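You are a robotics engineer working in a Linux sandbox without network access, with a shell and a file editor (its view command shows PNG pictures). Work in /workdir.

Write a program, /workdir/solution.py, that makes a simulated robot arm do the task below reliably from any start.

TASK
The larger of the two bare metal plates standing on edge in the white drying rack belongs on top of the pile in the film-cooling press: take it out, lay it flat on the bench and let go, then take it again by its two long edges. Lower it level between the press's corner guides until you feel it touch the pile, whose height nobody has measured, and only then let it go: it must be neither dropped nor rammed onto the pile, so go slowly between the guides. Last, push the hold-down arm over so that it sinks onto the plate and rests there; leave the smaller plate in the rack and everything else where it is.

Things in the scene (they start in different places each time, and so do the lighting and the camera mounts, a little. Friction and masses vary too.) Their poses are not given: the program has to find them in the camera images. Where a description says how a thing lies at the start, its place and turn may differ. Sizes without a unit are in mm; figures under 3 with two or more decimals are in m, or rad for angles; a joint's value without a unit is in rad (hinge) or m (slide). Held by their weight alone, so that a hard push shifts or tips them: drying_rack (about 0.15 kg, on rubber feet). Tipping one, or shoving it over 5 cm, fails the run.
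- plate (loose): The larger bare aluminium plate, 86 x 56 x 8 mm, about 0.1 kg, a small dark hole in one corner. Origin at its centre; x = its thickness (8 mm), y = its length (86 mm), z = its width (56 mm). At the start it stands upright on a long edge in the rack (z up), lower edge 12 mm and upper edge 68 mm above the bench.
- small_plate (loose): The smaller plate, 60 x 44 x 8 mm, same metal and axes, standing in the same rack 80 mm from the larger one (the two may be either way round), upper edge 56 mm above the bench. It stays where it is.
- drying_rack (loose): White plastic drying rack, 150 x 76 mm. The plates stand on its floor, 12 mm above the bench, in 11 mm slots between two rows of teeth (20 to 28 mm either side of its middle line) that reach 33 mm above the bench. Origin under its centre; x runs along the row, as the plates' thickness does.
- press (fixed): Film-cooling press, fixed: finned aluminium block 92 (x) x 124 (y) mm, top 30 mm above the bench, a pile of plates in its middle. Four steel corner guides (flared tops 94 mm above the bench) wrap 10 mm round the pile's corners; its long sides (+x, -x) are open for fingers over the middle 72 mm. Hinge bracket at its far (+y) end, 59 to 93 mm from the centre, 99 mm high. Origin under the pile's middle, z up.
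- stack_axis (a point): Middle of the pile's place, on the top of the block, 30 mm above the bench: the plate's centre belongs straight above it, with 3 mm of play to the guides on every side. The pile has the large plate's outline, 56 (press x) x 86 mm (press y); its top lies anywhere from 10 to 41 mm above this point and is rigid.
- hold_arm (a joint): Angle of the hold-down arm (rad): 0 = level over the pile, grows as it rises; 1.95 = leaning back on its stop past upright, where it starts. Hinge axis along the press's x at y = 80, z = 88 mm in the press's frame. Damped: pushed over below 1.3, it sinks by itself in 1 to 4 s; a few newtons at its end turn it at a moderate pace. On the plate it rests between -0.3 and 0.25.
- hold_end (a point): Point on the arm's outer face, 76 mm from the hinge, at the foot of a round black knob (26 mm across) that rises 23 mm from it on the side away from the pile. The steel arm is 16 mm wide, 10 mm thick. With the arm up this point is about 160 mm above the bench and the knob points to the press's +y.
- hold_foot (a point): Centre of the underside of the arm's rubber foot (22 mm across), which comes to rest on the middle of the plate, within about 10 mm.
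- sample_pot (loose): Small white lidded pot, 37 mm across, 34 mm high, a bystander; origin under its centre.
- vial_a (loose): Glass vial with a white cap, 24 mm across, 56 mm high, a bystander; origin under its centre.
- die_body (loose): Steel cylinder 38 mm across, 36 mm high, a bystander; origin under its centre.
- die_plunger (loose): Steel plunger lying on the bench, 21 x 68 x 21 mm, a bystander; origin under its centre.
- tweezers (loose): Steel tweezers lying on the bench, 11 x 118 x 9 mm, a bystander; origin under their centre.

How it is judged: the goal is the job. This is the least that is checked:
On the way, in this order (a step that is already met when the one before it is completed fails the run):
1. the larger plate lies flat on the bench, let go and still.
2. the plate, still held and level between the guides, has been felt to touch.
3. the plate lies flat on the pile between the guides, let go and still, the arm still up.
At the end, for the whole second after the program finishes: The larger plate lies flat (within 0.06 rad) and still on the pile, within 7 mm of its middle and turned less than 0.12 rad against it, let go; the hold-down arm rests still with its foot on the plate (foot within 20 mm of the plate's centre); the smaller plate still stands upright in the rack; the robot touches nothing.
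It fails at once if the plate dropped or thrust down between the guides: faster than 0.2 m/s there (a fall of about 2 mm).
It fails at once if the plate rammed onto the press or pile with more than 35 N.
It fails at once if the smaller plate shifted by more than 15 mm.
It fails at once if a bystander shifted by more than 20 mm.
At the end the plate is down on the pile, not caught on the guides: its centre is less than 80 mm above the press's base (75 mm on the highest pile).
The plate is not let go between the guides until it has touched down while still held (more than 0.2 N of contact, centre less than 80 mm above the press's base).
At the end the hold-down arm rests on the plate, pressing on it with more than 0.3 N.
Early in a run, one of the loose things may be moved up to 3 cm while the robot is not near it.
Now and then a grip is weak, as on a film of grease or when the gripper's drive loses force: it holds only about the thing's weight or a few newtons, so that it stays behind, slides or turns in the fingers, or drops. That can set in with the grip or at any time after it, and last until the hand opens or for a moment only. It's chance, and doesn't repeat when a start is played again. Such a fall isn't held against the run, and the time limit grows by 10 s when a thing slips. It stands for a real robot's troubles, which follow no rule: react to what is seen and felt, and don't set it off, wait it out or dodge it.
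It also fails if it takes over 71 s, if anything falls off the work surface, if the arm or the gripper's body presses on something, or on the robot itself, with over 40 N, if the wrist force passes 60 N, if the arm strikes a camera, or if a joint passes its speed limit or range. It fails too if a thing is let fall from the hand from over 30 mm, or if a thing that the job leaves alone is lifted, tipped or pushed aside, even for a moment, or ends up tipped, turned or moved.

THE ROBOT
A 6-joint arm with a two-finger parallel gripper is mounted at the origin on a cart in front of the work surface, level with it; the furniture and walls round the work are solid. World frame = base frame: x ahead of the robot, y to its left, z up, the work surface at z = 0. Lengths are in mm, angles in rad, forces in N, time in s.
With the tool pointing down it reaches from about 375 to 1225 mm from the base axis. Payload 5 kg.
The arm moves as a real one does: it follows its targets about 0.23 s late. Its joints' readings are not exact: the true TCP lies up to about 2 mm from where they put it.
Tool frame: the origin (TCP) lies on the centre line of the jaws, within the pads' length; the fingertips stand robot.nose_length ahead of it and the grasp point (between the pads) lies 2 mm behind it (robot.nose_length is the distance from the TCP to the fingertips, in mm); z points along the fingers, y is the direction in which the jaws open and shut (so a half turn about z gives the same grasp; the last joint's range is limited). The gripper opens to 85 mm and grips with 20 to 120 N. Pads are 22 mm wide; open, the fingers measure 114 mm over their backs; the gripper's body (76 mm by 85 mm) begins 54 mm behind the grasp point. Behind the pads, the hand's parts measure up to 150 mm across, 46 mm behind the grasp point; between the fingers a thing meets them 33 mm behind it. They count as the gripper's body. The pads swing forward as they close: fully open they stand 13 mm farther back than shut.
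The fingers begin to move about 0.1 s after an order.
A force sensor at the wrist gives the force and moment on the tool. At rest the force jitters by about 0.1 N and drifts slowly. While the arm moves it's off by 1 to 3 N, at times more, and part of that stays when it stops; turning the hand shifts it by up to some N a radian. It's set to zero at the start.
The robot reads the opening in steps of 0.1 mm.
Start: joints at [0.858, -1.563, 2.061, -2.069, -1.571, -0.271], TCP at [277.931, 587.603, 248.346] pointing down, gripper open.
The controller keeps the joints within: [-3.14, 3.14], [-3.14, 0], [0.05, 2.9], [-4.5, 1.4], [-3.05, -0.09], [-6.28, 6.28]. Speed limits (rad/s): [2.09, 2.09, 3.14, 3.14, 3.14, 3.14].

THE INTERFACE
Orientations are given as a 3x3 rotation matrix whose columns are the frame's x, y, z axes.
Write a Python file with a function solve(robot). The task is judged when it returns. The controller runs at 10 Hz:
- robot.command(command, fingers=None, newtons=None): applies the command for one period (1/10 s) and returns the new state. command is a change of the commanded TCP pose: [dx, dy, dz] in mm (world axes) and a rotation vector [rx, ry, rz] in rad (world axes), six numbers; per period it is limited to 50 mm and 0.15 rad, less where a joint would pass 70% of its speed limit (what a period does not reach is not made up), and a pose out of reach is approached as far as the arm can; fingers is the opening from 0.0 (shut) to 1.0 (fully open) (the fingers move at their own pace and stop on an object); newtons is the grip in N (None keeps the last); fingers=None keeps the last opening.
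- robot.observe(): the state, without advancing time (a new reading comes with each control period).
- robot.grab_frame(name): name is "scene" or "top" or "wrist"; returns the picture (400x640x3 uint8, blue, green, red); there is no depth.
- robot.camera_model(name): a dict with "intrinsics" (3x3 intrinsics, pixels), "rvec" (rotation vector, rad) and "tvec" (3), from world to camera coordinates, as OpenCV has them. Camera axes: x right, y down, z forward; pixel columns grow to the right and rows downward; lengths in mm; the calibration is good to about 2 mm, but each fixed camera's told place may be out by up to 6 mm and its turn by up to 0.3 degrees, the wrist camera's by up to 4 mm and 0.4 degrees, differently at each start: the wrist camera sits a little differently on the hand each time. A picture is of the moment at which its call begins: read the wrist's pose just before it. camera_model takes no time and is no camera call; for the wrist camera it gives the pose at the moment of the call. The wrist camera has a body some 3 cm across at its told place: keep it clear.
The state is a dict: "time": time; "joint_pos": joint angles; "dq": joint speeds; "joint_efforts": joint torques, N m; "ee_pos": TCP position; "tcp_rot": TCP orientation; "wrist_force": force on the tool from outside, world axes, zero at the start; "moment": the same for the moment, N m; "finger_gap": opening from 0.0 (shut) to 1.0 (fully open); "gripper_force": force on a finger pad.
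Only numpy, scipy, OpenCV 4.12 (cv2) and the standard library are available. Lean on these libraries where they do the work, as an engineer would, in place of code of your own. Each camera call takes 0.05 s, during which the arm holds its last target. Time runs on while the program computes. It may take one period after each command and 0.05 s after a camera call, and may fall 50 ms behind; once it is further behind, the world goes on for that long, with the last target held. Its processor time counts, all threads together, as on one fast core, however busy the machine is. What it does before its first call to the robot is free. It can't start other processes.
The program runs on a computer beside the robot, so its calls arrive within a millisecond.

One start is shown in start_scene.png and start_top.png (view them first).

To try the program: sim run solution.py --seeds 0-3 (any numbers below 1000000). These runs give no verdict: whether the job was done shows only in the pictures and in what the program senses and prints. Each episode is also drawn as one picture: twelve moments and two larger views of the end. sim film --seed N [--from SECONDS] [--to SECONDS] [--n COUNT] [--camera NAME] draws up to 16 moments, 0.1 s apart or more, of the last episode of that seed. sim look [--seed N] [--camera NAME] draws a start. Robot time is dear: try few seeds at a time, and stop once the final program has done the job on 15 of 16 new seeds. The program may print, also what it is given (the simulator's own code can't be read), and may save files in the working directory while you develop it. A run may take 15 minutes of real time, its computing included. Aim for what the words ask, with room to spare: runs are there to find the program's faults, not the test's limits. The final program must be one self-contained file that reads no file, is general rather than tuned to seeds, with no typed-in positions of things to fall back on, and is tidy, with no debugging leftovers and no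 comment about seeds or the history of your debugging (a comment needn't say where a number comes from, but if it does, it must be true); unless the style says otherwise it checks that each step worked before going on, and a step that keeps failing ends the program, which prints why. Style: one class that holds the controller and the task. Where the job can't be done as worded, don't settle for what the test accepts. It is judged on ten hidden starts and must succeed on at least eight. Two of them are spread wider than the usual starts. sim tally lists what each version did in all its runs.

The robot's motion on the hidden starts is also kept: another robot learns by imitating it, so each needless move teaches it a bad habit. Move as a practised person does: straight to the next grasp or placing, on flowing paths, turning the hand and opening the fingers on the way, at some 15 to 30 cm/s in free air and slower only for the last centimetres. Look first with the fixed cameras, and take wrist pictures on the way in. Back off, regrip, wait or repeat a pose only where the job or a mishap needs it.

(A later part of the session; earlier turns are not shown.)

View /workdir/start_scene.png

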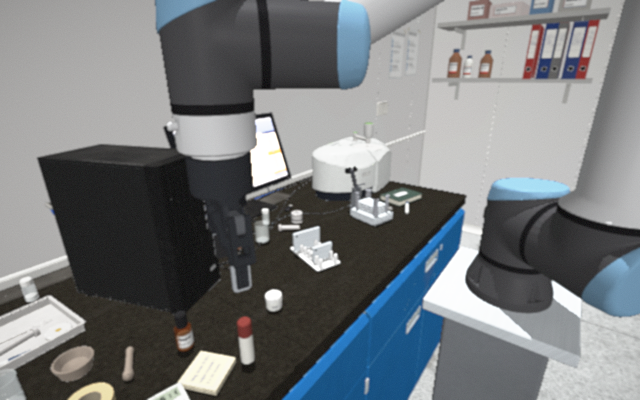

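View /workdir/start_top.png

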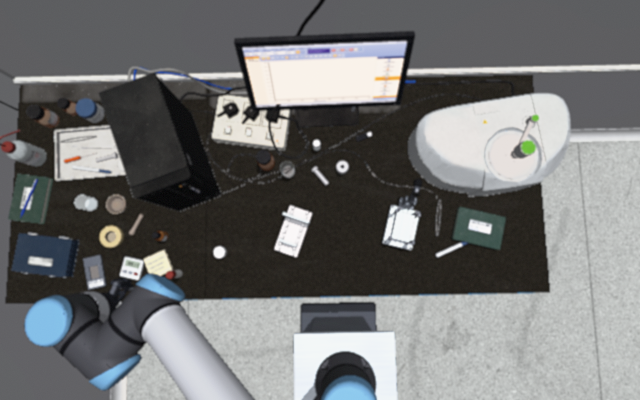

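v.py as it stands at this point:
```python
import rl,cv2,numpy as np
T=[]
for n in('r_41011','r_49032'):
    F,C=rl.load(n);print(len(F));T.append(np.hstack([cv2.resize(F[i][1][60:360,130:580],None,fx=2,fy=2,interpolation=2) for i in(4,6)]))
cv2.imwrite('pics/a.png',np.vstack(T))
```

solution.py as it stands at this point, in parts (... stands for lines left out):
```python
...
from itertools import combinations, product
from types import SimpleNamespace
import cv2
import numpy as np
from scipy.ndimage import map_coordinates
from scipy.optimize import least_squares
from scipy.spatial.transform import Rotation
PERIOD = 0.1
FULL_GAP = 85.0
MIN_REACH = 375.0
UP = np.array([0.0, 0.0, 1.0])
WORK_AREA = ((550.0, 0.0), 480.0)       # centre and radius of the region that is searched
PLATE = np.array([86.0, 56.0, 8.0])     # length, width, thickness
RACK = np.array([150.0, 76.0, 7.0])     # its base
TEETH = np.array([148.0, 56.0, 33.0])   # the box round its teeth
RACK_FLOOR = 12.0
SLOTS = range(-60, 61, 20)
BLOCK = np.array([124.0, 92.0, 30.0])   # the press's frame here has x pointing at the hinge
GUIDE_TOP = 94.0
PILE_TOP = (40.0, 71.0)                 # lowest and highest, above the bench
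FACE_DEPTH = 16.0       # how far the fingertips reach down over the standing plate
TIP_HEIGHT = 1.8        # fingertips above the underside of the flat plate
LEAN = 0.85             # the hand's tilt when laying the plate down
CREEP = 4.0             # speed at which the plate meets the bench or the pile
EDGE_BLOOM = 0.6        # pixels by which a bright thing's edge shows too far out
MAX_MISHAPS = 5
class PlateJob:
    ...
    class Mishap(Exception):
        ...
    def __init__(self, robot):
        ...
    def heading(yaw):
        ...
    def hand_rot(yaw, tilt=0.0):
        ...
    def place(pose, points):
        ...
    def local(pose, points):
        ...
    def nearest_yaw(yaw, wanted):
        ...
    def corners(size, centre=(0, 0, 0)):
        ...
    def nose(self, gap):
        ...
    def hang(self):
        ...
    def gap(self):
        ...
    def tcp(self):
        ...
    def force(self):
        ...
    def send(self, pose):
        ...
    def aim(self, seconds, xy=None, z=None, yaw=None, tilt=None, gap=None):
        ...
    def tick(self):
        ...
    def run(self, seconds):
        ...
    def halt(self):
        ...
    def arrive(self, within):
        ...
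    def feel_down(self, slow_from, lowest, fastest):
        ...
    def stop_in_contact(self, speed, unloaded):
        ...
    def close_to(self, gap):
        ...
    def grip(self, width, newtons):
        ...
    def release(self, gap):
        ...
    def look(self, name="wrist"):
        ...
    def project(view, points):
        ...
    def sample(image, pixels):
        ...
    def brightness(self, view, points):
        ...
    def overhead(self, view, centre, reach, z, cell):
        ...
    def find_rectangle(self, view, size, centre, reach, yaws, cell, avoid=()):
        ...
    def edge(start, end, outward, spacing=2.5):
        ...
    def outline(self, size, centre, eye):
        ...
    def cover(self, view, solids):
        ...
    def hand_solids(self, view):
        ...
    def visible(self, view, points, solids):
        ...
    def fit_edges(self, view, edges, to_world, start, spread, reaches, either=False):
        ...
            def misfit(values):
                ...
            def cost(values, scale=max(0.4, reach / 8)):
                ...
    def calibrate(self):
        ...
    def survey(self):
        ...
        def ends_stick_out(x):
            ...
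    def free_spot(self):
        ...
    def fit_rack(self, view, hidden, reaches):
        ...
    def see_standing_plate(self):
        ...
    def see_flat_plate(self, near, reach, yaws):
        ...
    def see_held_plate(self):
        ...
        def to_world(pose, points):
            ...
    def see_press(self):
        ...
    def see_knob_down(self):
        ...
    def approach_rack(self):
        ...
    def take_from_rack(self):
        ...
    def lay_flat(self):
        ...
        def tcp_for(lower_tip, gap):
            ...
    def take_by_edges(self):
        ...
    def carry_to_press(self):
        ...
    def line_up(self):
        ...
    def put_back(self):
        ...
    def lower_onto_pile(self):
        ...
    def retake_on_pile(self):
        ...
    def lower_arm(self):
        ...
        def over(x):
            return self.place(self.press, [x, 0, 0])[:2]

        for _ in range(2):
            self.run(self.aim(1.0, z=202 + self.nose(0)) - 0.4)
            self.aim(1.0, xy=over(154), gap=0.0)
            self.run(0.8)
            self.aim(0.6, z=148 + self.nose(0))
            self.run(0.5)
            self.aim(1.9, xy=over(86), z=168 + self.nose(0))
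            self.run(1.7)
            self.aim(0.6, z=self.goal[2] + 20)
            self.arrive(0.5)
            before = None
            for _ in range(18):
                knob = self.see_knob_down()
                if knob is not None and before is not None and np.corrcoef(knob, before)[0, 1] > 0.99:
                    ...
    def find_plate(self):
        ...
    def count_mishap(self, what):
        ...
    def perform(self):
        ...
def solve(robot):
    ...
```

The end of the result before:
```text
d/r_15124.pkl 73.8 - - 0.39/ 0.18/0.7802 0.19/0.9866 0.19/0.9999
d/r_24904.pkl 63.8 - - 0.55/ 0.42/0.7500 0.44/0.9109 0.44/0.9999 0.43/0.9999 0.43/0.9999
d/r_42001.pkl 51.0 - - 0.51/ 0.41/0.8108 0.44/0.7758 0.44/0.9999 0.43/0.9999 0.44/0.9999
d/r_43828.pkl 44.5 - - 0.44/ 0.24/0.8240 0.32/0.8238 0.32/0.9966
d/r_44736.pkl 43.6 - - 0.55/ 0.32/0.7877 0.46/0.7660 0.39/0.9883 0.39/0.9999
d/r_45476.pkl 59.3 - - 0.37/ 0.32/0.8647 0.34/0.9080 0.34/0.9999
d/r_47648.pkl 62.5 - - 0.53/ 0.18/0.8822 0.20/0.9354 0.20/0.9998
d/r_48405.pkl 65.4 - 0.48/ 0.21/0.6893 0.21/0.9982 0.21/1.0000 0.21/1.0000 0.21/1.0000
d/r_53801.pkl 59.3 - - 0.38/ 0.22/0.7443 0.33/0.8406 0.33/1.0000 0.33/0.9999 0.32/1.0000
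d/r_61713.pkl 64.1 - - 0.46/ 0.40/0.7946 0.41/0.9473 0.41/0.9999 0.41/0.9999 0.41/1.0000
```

```bash
cd /workdir; sed -i 's/\[0, 1\] > 0.99:/[0, 1] > 0.998:/' solution.py; sim run solution.py --seeds 2000-2007 | tee o1.txt | grep -v drawn
```

```text
seed 2000: ran (28.3 s)
  peaks (forces smoothed over 0.04 s; joint_speed as a share of its limit): {'wrist_N': 11.76, 'joint_speed': 0.36}
  printed:
    Felt the pile 60.6 mm above the bench.
    Done: the plate is on the pile and the arm rests on it.
seed 2001: ran (29.9 s)
  peaks (forces smoothed over 0.04 s; joint_speed as a share of its limit): {'wrist_N': 16.24, 'joint_speed': 0.38}
  printed:
    Felt the pile 54.4 mm above the bench.
    Done: the plate is on the pile and the arm rests on it.
seed 2002: ran (27.55 s, 0.05 s of it while the program computed)
  peaks (forces smoothed over 0.04 s; joint_speed as a share of its limit): {'wrist_N': 13.19, 'joint_speed': 0.36}
  printed:
    Felt the pile 62.1 mm above the bench.
    Done: the plate is on the pile and the arm rests on it.
seed 2003: ran (27.15 s, 0.05 s of it while the program computed)
  peaks (forces smoothed over 0.04 s; joint_speed as a share of its limit): {'wrist_N': 12.82, 'joint_speed': 0.33}
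  printed:
    Felt the pile 70.4 mm above the bench.
    Done: the plate is on the pile and the arm rests on it.
seed 2004: ran (29.1 s)
  peaks (forces smoothed over 0.04 s; joint_speed as a share of its limit): {'wrist_N': 12.81, 'joint_speed': 0.43}
  printed:
    Felt the pile 58.0 mm above the bench.
    Done: the plate is on the pile and the arm rests on it.
seed 2005: ran (33.9 s, 0.05 s of it while the program computed)
  peaks (forces smoothed over 0.04 s; joint_speed as a share of its limit): {'wrist_N': 12.49, 'joint_speed': 0.47}
  printed:
    Felt the pile 42.4 mm above the bench.
    Done: the plate is on the pile and the arm rests on it.
seed 2006: ran (29.9 s)
  peaks (forces smoothed over 0.04 s; joint_speed as a share of its limit): {'wrist_N': 13.83, 'joint_speed': 0.47}
  printed:
    Felt the pile 50.7 mm above the bench.
    Done: the plate is on the pile and the arm rests on it.
seed 2007: ran (32.7 s)
  peaks (forces smoothed over 0.04 s; joint_speed as a share of its limit): {'wrist_N': 11.65, 'joint_speed': 0.31}
  printed:
    Felt the pile 50.4 mm above the bench.
    Done: the plate is on the pile and the arm rests on it.
8 run
```

```bash
cd /workdir; sim run solution.py --seeds 2008-2015 | tee o2.txt | grep -v drawn; cat > v.py <<'E'
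import cv2,numpy as np
fs=[l.split()[-1] for f in('o1.txt','o2.txt') for l in open(f) if 'drawn' in l]
T=[]
for f in fs:
    im=cv2.imread(f);T.append(np.hstack([im[675:945,230:440],im[800:1000,740:1080].repeat(1,0)[:200].copy() if 0 else cv2.resize(im[810:1000,740:1080],(483,270))]))
cv2.imwrite('pics/a.png',np.vstack([np.hstack((T+[T[0]*0]*2)[i:i+3]) for i in range(0,18,3)]))
E
python3 v.py; sim film --seed 2001 --from 9.2 --to 11.5 --n 16 --camera wrist
```

View /workdir/pics/a.png

```text
seed 2008: ran (33.06 s, 0.06 s of it while the program computed)
  peaks (forces smoothed over 0.04 s; joint_speed as a share of its limit): {'wrist_N': 15.61, 'joint_speed': 0.39}
  printed:
    Felt the pile 49.2 mm above the bench.
    Done: the plate is on the pile and the arm rests on it.
seed 2009: ran (32.05 s, 0.05 s of it while the program computed)
  peaks (forces smoothed over 0.04 s; joint_speed as a share of its limit): {'wrist_N': 14.33, 'joint_speed': 0.36}
  printed:
    Felt the pile 51.7 mm above the bench.
    Done: the plate is on the pile and the arm rests on it.
seed 2010: ran (26.76 s, 0.06 s of it while the program computed)
  peaks (forces smoothed over 0.04 s; joint_speed as a share of its limit): {'wrist_N': 15.33, 'joint_speed': 0.42}
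  printed:
    Felt the pile 66.9 mm above the bench.
    Done: the plate is on the pile and the arm rests on it.
seed 2011: ran (27.96 s, 0.06 s of it while the program computed)
  peaks (forces smoothed over 0.04 s; joint_speed as a share of its limit): {'wrist_N': 13.05, 'joint_speed': 0.39}
  printed:
    Felt the pile 61.0 mm above the bench.
    Done: the plate is on the pile and the arm rests on it.
seed 2012: ran (26.66 s, 0.06 s of it while the program computed)
  peaks (forces smoothed over 0.04 s; joint_speed as a share of its limit): {'wrist_N': 14.14, 'joint_speed': 0.37}
  printed:
    Felt the pile 66.5 mm above the bench.
    Done: the plate is on the pile and the arm rests on it.
seed 2013: ran (28.2 s)
  peaks (forces smoothed over 0.04 s; joint_speed as a share of its limit): {'wrist_N': 12.99, 'joint_speed': 0.43}
  printed:
    Felt the pile 66.4 mm above the bench.
    Done: the plate is on the pile and the arm rests on it.
seed 2014: ran (27.35 s, 0.05 s of it while the program computed)
  peaks (forces smoothed over 0.04 s; joint_speed as a share of its limit): {'wrist_N': 15.12, 'joint_speed': 0.48}
  printed:
    Felt the pile 65.1 mm above the bench.
    Done: the plate is on the pile and the arm rests on it.
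seed 2015: ran (32.35 s)
  peaks (forces smoothed over 0.04 s; joint_speed as a share of its limit): {'wrist_N': 17.03, 'joint_speed': 0.5}
  printed:
    Felt the pile 46.8 mm above the bench.
    Done: the plate is on the pile and the arm rests on it.
8 run
picture: /workdir/pics/part_2_2001.png
```

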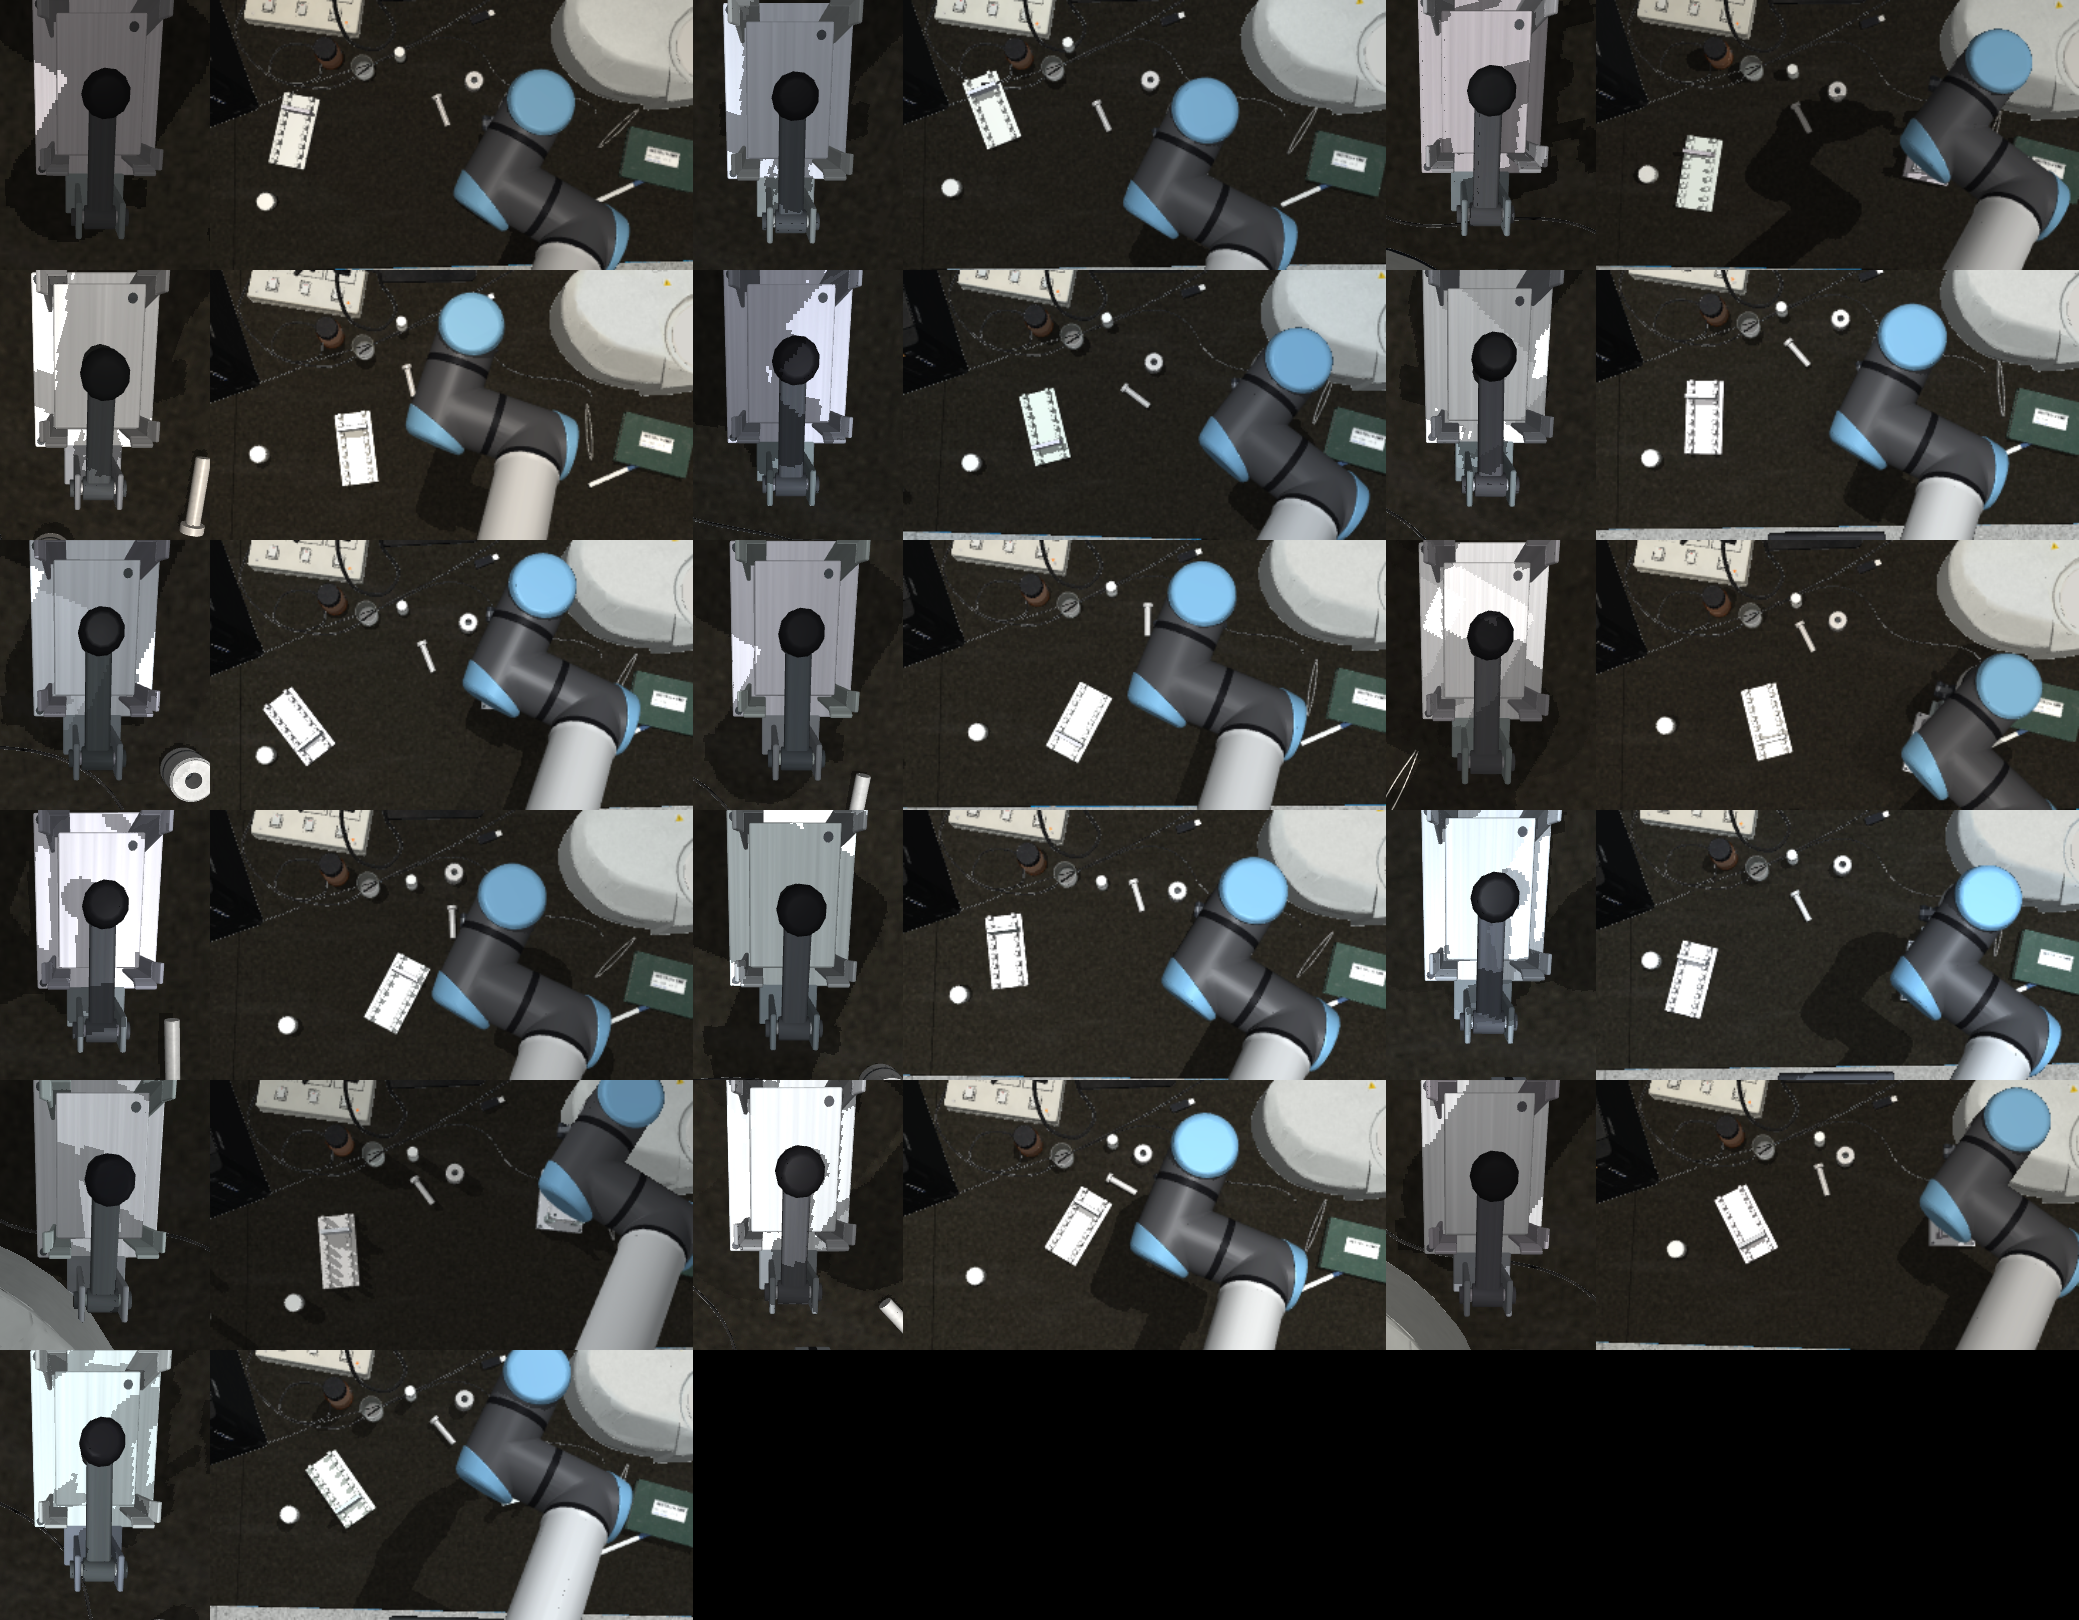

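View /workdir/pics/part_2_2001.png

```bash
cd /workdir; sim tally solution.py; grep -n -i -e 'print(' -e seed -e 'open(' solution.py; sed -n '/def fit_edges/,/def see_standing_plate/p' solution.py
```

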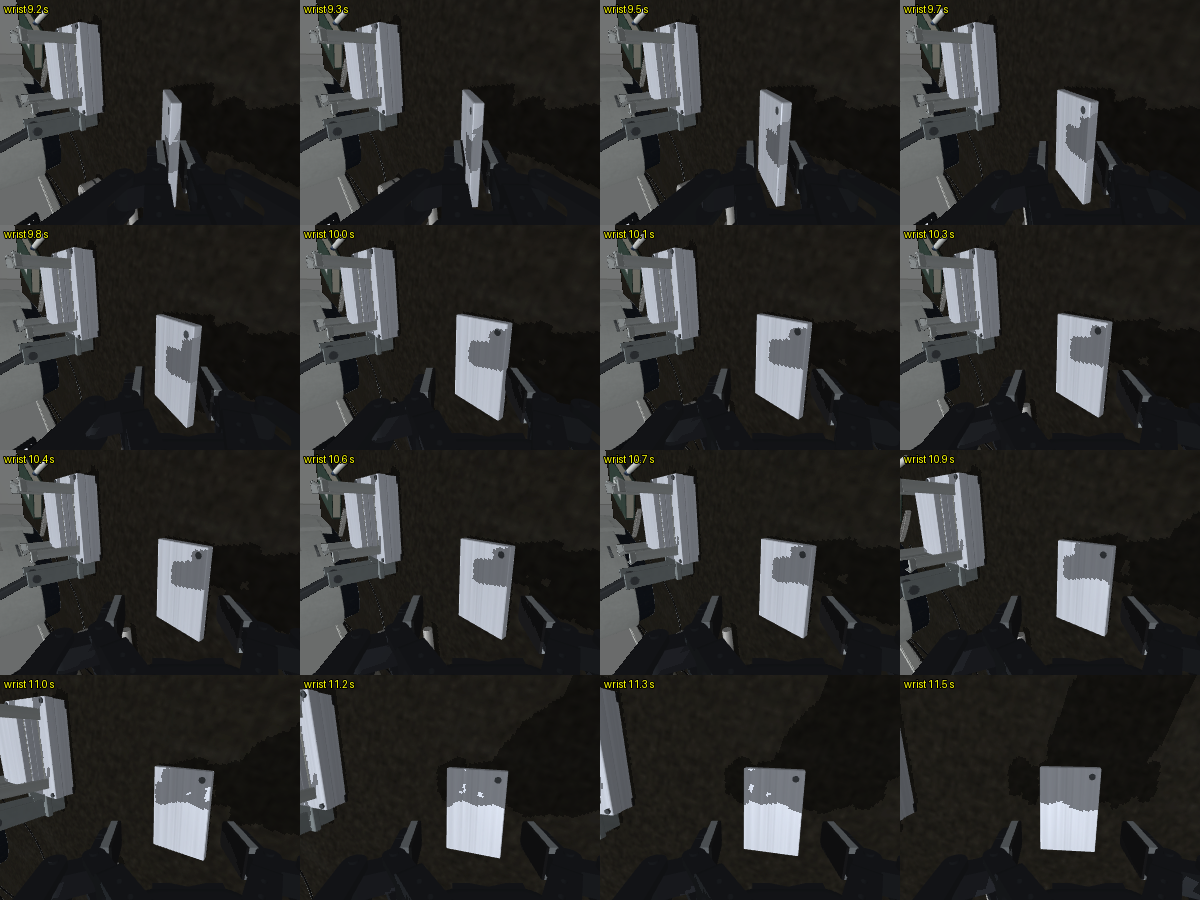

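```text
versions 1-6: 21 runs
version 7, dev.py: 1 runs, on seeds 0; peak wrist force 26 N, highest fall 0 mm, largest shift of a thing to be left alone 0 mm
version 8, dev.py: 4 runs, on seeds 1-2,111,143; peak wrist force 15 N, highest fall 1 mm, largest shift of a thing to be left alone 0 mm
version 9, dev.py: 1 runs, on seeds 3; peak wrist force 16 N, highest fall 0 mm, largest shift of a thing to be left alone 0 mm
version 10, dev.py: 1 runs, on seeds 4; peak wrist force 16 N, highest fall 65 mm, largest shift of a thing to be left alone 0 mm
version 11, dev.py: 1 runs, on seeds 5; peak wrist force 14 N, highest fall 2 mm, largest shift of a thing to be left alone 0 mm
version 12, dev.py: 1 runs, on seeds 6; peak wrist force 13 N, highest fall 1 mm, largest shift of a thing to be left alone 0 mm
version 13, dev.py: 1 runs, on seeds 3; peak wrist force 16 N, highest fall 11 mm, largest shift of a thing to be left alone 0 mm
version 14, dev.py: 1 runs, on seeds 8; peak wrist force 5 N, highest fall 28 mm, largest shift of a thing to be left alone 0 mm
version 15, dev.py: 1 runs, on seeds 9; peak wrist force 5 N, highest fall 24 mm, largest shift of a thing to be left alone 0 mm
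version 16, solution.py: 8 runs, on seeds 1000-1007; peak wrist force 18 N, highest fall 1 mm, largest shift of a thing to be left alone 0 mm
version 17, dev.py: 1 runs, on seeds 1003; peak wrist force 12 N, highest fall 1 mm, largest shift of a thing to be left alone 0 mm
version 18, solution.py as it stands: 16 runs, on seeds 2000-2015; peak wrist force 17 N, highest fall 1 mm, largest shift of a thing to be left alone 0 mm
388:            print("The pads were not seen clearly; using the wrist camera's told place.")
584:            print("The plate's edge was not felt on the bench; letting it down from here.")
656:        print(f"Felt the pile {self.pile_top:.1f} mm above the bench.")
708:                    print("Done: the plate is on the pile and the arm rests on it.")
741:        print(f"Mishap at {self.state['time']:.1f} s: {what}.")
762:        print(f"Stopped: {reason}.")
    def fit_edges(self, view, edges, to_world, start, spread, reaches, either=False):
        """Fit the parameters of `to_world` so that the edges lie on bright-to-dark steps.

        `spread` is the expected error of `start`, `reaches` are the search distances in pixels,
        and edges marked in `either` may step both ways. Returns parameters and inlier marks.
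        """
        points, along, outward = edges.transpose(1, 0, 2)
        fitted = start = np.array(start, float)
        spread = np.asarray(spread, float)
        for reach in reaches:
            pixels = self.project(view, to_world(fitted, points))
            normal = (self.project(view, to_world(fitted, points + along)) - pixels)[:, ::-1] * [1, -1]
            normal /= np.linalg.norm(normal, axis=1, keepdims=True)
            away = self.project(view, to_world(fitted, points + outward)) - pixels
            normal *= np.sign((away * normal).sum(1, keepdims=True))
            offsets = np.arange(-reach - 1, reach + 1.1, 0.25)
            profile = self.sample(view.grey, pixels[:, None] + offsets[:, None] * normal[:, None])
            inner, outer, offsets = profile[:, :-8], profile[:, 8:], offsets[4:-4]
            step = np.where(np.reshape(either, (-1, 1)), abs(inner - outer), inner - outer)
            peak = (step / (outer + 20)).argmax(1)
            step = step * (abs(offsets - offsets[peak, None]) < 2)
            found = step.max(1) > 8
            weight = np.clip(step - 0.6 * step.max(1, keepdims=True), 0, None) + 1e-9
            shift = (weight * offsets).sum(1) / weight.sum(1) - EDGE_BLOOM
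            seen = pixels + normal * shift[:, None]

            def misfit(values):
                return ((self.project(view, to_world(values, points)) - seen) * normal).sum(1)

            def cost(values, scale=max(0.4, reach / 8)):
                error = misfit(values)[found] / scale
                cauchy = scale * np.sign(error) * np.sqrt(np.log1p(error**2))
                return np.r_[cauchy, 0.3 * (values - start) / spread]

            fitted = least_squares(cost, fitted, x_scale=spread, max_nfev=12, xtol=1e-7, ftol=1e-3).x
        return fitted, found & (abs(misfit(fitted)) < 1.0)

    def calibrate(self):
        """Correct the wrist camera's place from the grey sides of the open fingers' pads."""
        view, x, inner, outer, tip = self.look(), 11.2, 44.0, 48.8, -3.0
        sides, tips = [], []
        for s in (-1, 1):
            sides.append(self.edge([x, s * inner, tip - 2], [x, s * inner, tip - 30], [0, -s, 0], 2))
            sides.append(self.edge([x, s * outer, tip - 14], [x, s * outer, tip - 30], [0, s, 0], 2))
            tips.append(self.edge([x, s * (inner + 0.5), tip], [x, s * (outer - 0.5), tip], UP, 0.7))
        edges = np.vstack(sides + tips)
        error, good = self.fit_edges(view, edges, lambda e, p: (p - e) @ view.rot.T + view.tcp, np.zeros(3),
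                                     [3, 3, 3], (14, 7, 3), either=edges[:, 2, 2] > 0)
        if good.mean() > 0.5 and abs(error).max() < 7:
            self.mount = error
        else:
            print("The pads were not seen clearly; using the wrist camera's told place.")

    def survey(self):
        """Find the rack, the larger plate's slot and the press in the top picture."""
        view, yaws = self.look("top"), np.radians(np.arange(-90, 90, 7.5))
        self.rack, rack_score = self.find_rectangle(view, RACK, *WORK_AREA, yaws, 5.0)
        self.press, press_score = self.find_rectangle(view, BLOCK, *WORK_AREA, yaws, 5.0, [self.rack])
        if min(rack_score, press_score) < 0.45:
            raise RuntimeError("the top camera does not show the rack and the press")
        self.fit_rack(view, [], (3, 2))

        def ends_stick_out(x):
            ends = product([x - 1, x + 1], [-41, 41], [RACK_FLOOR + PLATE[1]])
            floor = product([x - 1, x + 1], [-28, 28], [RACK_FLOOR])
            ends, floor = self.brightness(view, self.place(self.rack, [list(ends), list(floor)])).mean(1)
            return ends / floor

        self.slot, self.top_view = max(SLOTS, key=ends_stick_out), view

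    def free_spot(self):
        """Where to set the plate's lower edge, and the hand's yaw there."""
        cell = 4.0
        grid, bright = self.overhead(self.top_view, *WORK_AREA, 10.0, cell)
        in_rack = abs(self.local(self.rack, grid.reshape(-1, 3))[:, :2]) < RACK[:2] / 2
        bright[in_rack.all(1).reshape(bright.shape)] = 1
        room = cell * cv2.distanceTransform((bright < 0.15).astype(np.uint8), cv2.DIST_L2, 5)
        spots = grid[::3, ::3].reshape(-1, 3) * [1, 1, 0]
        radius = np.linalg.norm(spots, axis=1)
        spots = spots[(radius > MIN_REACH) & (radius < 580) & (spots[:, 0] > 0) & (abs(spots[:, 1]) < 300)]
        carry = sum(np.linalg.norm(spots - thing[:3], axis=1) for thing in (self.rack, self.press))
        press = self.place(self.press, np.outer([-20, 40, 110], [1, 0, 0]))
        options = []
        for yaw in np.radians(np.arange(140, 226, 8)):
            line = spots[:, None] + np.outer(np.arange(0, 331, 30), self.heading(yaw - np.pi / 2))
            low = self.sample(room, (line[:, :6, :2] - grid[0, 0, :2]) / cell) - [55, 55, 55, 50, 45, 45]
            tall = np.linalg.norm(line[:, :, None] - press, axis=-1).min((1, 2)) - 135
            margin = np.minimum(low.min(1), tall)
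            cost = (carry + 0.5 * spots[:, 0] + 60 * abs(yaw - np.pi - self.press[3])
                    - 8 * np.minimum(margin, 35) - 40 * np.minimum(margin, 10))
            # Tall furniture may stand beyond the line along which the hand came to the rack.
            wrist = line[:, 8]
            beyond = np.cross(self.rack[:3] - self.home, wrist - self.home)[:, 2] > 0
            cost[beyond | (np.linalg.norm(line[:, [0, 1, 8]], axis=-1).min(1) < MIN_REACH)] = np.inf
            best = cost.argmin()
            options.append((cost[best], margin[best], yaw, spots[best]))
        _, margin, yaw, spot = min(options, key=lambda option: option[0])
        if margin < -10:
            raise RuntimeError("there is no free place on the bench to lay the plate")
        return spot, yaw

    def fit_rack(self, view, hidden, reaches):
        """Refine the rack's pose from the outline of its base; returns whether that worked."""
        edges = self.outline(RACK, RACK * UP / 2, self.local(self.rack, view.eye))
        edges = edges[self.visible(view, self.place(self.rack, edges[:, 0]), hidden)]
        if len(edges) < 60:
            return False
        rack, good = self.fit_edges(view, edges, self.place, self.rack, [5, 5, 0.1, 0.05], reaches)
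        if good.mean() > 0.45:
            self.rack = rack
        return good.mean() > 0.45

    def see_standing_plate(self):
```

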